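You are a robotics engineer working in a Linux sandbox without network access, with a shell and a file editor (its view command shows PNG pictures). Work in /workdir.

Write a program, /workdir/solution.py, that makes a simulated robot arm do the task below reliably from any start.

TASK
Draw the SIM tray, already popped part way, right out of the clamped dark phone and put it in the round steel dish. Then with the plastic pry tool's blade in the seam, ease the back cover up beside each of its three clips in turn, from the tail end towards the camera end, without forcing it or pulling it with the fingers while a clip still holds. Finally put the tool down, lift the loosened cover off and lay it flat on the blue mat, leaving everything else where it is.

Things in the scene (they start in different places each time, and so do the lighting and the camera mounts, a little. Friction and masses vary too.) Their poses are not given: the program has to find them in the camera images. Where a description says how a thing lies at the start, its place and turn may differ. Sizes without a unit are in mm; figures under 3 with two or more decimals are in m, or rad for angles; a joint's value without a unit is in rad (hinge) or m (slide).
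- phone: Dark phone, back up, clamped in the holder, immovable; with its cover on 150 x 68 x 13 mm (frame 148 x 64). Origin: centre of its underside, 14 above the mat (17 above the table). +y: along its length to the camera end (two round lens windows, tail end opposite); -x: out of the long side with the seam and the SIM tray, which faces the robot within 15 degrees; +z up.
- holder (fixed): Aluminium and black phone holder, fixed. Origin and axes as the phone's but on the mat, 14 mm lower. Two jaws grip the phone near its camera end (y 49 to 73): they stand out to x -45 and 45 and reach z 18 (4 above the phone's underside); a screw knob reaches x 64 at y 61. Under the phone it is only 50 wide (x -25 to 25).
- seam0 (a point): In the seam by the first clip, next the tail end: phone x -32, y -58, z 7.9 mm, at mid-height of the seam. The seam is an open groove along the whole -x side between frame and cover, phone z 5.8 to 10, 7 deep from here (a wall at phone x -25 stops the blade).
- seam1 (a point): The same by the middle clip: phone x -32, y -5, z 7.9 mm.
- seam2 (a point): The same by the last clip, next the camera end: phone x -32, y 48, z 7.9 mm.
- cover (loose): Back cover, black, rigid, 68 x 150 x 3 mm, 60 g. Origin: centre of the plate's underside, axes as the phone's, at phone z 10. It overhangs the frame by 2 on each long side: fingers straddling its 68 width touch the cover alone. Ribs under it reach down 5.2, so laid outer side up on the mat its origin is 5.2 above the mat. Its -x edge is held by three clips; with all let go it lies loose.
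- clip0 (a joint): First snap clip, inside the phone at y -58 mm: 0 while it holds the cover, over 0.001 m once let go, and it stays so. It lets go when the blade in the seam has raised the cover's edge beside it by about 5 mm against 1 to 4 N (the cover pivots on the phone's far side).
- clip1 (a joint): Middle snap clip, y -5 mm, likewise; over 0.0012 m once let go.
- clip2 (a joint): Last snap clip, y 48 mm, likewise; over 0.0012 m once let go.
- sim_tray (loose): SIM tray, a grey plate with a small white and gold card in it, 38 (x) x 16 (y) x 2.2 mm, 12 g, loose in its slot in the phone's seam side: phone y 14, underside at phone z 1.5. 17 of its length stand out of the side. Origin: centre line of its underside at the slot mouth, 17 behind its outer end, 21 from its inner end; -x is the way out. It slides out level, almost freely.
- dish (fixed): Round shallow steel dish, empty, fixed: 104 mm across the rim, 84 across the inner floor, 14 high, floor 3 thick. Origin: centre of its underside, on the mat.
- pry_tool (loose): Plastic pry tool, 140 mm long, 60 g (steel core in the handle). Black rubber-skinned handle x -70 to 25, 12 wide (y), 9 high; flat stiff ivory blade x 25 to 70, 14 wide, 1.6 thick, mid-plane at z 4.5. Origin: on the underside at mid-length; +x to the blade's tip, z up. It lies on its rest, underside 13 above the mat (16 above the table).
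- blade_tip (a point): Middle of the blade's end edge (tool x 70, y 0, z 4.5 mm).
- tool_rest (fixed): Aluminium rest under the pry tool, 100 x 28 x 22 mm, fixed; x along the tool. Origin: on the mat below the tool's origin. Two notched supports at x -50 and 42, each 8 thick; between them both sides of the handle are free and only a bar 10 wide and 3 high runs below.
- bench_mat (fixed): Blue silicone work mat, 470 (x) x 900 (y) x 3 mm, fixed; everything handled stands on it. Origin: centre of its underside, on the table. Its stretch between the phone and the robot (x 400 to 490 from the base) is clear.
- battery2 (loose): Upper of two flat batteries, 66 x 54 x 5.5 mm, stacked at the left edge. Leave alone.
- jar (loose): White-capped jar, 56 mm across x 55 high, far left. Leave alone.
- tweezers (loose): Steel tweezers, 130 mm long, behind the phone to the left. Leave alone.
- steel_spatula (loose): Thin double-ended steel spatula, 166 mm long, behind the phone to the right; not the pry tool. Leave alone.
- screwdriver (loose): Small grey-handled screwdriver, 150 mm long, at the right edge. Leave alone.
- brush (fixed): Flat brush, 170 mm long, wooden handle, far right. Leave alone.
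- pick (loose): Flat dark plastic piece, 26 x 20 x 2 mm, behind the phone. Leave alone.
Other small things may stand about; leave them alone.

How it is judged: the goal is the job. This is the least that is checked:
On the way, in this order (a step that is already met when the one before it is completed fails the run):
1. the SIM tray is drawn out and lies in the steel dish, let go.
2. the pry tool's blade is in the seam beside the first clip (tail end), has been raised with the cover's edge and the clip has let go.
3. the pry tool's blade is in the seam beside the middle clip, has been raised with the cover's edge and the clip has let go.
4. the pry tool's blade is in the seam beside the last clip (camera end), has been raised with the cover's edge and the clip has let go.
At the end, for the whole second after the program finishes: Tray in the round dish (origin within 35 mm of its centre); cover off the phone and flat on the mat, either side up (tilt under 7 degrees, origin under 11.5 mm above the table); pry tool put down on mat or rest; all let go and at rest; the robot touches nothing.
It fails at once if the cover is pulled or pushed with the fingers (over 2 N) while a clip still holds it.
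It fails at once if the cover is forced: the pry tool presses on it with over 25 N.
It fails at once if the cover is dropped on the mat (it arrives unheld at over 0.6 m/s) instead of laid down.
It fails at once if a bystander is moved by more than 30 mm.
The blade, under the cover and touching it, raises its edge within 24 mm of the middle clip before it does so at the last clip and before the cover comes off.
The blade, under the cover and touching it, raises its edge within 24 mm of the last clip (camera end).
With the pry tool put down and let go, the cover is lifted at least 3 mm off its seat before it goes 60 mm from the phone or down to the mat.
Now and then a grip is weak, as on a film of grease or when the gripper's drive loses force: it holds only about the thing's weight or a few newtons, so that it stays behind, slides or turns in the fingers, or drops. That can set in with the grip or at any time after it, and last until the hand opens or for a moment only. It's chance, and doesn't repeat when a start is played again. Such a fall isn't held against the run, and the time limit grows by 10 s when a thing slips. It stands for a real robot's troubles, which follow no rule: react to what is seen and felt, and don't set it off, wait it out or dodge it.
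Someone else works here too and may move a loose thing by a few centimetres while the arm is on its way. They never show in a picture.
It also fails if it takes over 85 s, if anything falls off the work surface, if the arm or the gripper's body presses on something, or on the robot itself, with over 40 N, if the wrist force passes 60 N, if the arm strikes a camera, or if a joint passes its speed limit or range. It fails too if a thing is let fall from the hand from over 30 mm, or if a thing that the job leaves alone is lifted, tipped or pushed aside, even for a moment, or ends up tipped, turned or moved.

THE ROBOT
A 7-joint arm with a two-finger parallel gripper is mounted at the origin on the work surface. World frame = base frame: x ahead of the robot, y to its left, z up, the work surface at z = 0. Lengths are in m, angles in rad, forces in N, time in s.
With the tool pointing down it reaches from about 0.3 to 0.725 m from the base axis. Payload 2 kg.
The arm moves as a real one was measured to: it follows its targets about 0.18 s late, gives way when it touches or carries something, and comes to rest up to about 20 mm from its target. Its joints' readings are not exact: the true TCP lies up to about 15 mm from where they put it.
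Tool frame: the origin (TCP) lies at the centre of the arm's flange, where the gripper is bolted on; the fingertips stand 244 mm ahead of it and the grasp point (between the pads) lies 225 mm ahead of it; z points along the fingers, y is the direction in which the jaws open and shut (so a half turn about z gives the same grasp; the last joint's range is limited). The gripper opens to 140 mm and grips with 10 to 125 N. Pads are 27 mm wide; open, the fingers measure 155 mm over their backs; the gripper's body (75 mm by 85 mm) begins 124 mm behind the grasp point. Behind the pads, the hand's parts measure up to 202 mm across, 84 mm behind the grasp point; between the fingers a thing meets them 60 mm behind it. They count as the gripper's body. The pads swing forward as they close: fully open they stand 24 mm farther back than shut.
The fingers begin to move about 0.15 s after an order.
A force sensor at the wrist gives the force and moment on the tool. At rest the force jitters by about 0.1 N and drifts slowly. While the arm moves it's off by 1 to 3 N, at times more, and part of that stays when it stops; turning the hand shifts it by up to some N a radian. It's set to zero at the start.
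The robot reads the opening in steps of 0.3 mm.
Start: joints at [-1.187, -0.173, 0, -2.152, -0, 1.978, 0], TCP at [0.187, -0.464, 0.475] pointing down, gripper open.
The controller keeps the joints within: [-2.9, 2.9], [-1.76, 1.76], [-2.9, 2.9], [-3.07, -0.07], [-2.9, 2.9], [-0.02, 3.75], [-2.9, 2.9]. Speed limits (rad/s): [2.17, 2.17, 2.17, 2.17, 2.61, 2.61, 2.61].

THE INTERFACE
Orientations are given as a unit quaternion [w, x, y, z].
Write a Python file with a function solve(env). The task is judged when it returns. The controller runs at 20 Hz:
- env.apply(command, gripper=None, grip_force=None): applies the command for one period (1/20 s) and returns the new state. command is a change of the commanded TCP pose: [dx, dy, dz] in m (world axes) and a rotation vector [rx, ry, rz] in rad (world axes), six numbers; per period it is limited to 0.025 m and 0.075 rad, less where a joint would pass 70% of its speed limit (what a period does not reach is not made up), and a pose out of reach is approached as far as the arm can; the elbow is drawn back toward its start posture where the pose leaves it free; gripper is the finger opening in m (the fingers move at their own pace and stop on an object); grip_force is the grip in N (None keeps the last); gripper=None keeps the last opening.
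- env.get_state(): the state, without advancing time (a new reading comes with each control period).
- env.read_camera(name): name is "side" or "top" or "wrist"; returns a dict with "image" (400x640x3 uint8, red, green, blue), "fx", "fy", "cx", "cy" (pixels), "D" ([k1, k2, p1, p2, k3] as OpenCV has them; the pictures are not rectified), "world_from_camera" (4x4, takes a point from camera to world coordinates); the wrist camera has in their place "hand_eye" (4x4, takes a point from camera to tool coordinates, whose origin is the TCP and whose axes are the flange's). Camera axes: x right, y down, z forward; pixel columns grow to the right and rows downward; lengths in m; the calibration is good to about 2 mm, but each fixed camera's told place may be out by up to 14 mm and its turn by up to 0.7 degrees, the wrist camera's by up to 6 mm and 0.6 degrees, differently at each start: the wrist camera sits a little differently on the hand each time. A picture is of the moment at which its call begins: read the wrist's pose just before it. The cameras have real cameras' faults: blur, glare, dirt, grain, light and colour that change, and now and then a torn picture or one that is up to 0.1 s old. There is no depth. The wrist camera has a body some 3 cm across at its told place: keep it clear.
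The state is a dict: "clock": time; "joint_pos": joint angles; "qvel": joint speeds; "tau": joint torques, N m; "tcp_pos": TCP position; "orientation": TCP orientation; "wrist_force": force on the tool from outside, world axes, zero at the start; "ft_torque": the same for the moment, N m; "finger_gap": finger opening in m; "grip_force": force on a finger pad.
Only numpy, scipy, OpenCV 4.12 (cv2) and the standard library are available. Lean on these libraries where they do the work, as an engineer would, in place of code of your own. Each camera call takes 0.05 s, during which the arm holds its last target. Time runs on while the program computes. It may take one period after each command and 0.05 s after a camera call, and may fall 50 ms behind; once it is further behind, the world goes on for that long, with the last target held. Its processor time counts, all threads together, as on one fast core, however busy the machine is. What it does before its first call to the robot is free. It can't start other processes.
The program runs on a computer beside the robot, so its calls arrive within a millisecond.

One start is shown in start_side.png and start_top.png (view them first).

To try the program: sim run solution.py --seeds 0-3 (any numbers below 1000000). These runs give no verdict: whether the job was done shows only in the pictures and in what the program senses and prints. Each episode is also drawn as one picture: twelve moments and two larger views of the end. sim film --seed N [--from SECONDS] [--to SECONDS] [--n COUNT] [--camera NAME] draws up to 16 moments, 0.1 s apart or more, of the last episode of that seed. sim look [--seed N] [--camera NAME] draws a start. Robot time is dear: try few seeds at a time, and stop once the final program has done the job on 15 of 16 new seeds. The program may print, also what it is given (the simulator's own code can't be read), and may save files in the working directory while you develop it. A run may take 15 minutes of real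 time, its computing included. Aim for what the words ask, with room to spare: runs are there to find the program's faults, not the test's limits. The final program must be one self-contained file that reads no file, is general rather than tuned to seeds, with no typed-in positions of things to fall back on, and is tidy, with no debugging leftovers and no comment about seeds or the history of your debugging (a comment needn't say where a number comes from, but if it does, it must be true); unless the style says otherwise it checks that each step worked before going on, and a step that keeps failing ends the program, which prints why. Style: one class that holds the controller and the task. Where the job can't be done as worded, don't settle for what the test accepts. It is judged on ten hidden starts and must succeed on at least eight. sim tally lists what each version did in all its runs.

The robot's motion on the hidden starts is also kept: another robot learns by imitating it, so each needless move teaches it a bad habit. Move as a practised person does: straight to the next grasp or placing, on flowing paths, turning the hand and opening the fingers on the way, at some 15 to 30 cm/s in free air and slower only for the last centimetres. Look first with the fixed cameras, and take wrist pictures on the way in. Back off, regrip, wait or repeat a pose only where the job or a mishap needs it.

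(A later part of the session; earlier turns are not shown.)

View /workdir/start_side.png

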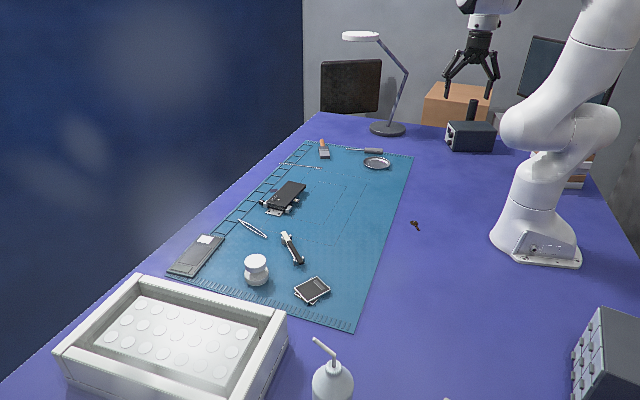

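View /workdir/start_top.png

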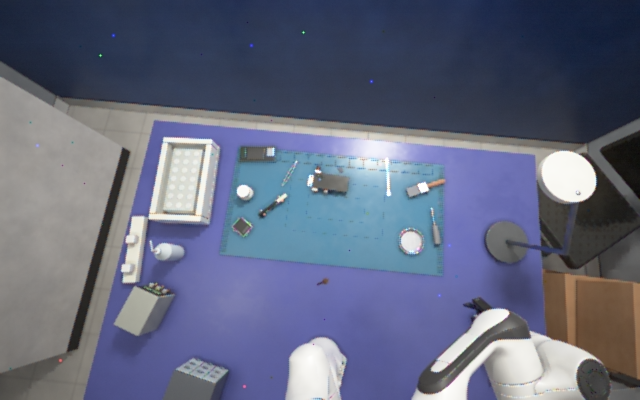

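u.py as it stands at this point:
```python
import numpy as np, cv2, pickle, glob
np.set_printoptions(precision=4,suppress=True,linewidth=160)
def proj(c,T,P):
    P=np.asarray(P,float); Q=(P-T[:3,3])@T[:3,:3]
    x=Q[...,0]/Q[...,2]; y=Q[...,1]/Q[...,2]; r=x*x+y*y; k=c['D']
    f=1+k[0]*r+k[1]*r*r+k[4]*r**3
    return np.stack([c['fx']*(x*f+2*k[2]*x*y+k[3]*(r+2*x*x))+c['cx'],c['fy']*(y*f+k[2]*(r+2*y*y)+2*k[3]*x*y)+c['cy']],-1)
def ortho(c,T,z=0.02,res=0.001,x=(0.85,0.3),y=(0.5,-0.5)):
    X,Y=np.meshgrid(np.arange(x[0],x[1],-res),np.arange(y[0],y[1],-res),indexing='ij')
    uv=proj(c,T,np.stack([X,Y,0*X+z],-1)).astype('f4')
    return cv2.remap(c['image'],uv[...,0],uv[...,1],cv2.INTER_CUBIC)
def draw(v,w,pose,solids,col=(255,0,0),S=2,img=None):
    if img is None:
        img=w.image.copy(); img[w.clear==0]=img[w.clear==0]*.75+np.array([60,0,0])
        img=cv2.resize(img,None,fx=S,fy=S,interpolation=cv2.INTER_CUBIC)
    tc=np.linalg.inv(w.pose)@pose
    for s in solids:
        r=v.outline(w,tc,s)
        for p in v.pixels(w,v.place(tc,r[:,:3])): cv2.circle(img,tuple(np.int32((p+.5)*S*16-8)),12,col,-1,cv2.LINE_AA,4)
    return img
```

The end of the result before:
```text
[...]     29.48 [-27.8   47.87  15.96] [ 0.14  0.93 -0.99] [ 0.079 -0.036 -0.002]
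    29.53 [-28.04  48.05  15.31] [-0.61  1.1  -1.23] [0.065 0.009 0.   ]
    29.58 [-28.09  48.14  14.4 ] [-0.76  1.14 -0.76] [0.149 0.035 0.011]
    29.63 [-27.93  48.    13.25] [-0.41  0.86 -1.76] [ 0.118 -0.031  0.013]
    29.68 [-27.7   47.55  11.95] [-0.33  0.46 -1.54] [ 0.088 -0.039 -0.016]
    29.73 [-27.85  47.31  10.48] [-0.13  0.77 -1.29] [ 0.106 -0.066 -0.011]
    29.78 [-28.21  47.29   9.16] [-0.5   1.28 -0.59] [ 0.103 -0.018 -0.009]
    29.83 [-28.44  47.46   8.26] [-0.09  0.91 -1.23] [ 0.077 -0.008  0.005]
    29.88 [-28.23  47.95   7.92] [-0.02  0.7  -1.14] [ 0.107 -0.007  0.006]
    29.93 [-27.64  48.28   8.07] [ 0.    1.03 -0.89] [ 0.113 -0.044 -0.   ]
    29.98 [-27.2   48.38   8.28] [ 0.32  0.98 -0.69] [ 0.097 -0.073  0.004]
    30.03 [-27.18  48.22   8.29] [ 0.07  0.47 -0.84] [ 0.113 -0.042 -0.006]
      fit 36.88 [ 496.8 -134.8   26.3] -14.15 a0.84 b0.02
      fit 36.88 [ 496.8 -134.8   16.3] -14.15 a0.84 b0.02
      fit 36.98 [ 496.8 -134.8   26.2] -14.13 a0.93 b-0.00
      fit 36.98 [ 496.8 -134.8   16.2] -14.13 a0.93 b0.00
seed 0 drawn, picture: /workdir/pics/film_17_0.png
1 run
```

View /workdir/pics/film_17_0.png

```bash
cd /workdir; python3 -c "
from u import *
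log,pics=pickle.load(open('d/r0.pkl','rb'))
P=[p for p in pics if p[0]=='wrist'];print([round(p[1]['clock'],2) for p in P])
ims=[cv2.resize(P[i][2]['image'][90:400,110:470],None,fx=1.5,fy=1.5,interpolation=cv2.INTER_CUBIC) for i in [3,4,5,9,10,11,12,13,14,15,17,19]]
cv2.imwrite('m.png',np.vstack([np.hstack(ims[i:i+3]) for i in range(0,12,3)])[...,::-1])"; sim film --seed 0 --from 18 --to 31 --n 12 --camera side
```

View /workdir/m.png

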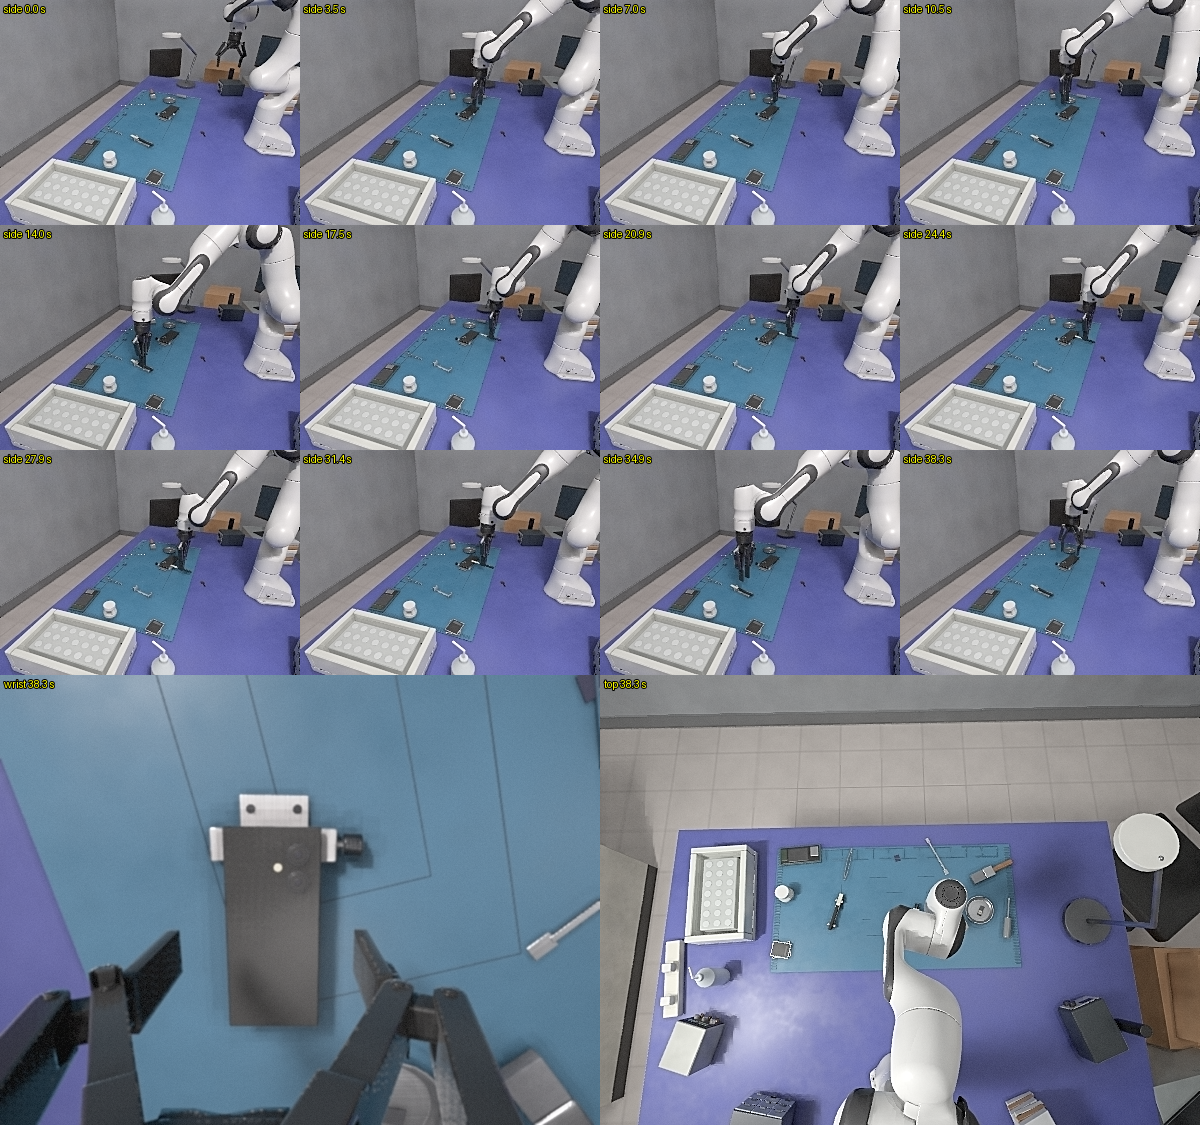

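```text
[2.03, 2.78, 2.88, 2.98, 4.38, 7.38, 9.58, 11.58, 12.23, 12.33, 14.08, 16.43, 18.73, 20.68, 22.93, 24.88, 27.13, 29.08, 36.83, 36.93]
picture: /workdir/pics/part_0_0.png
```

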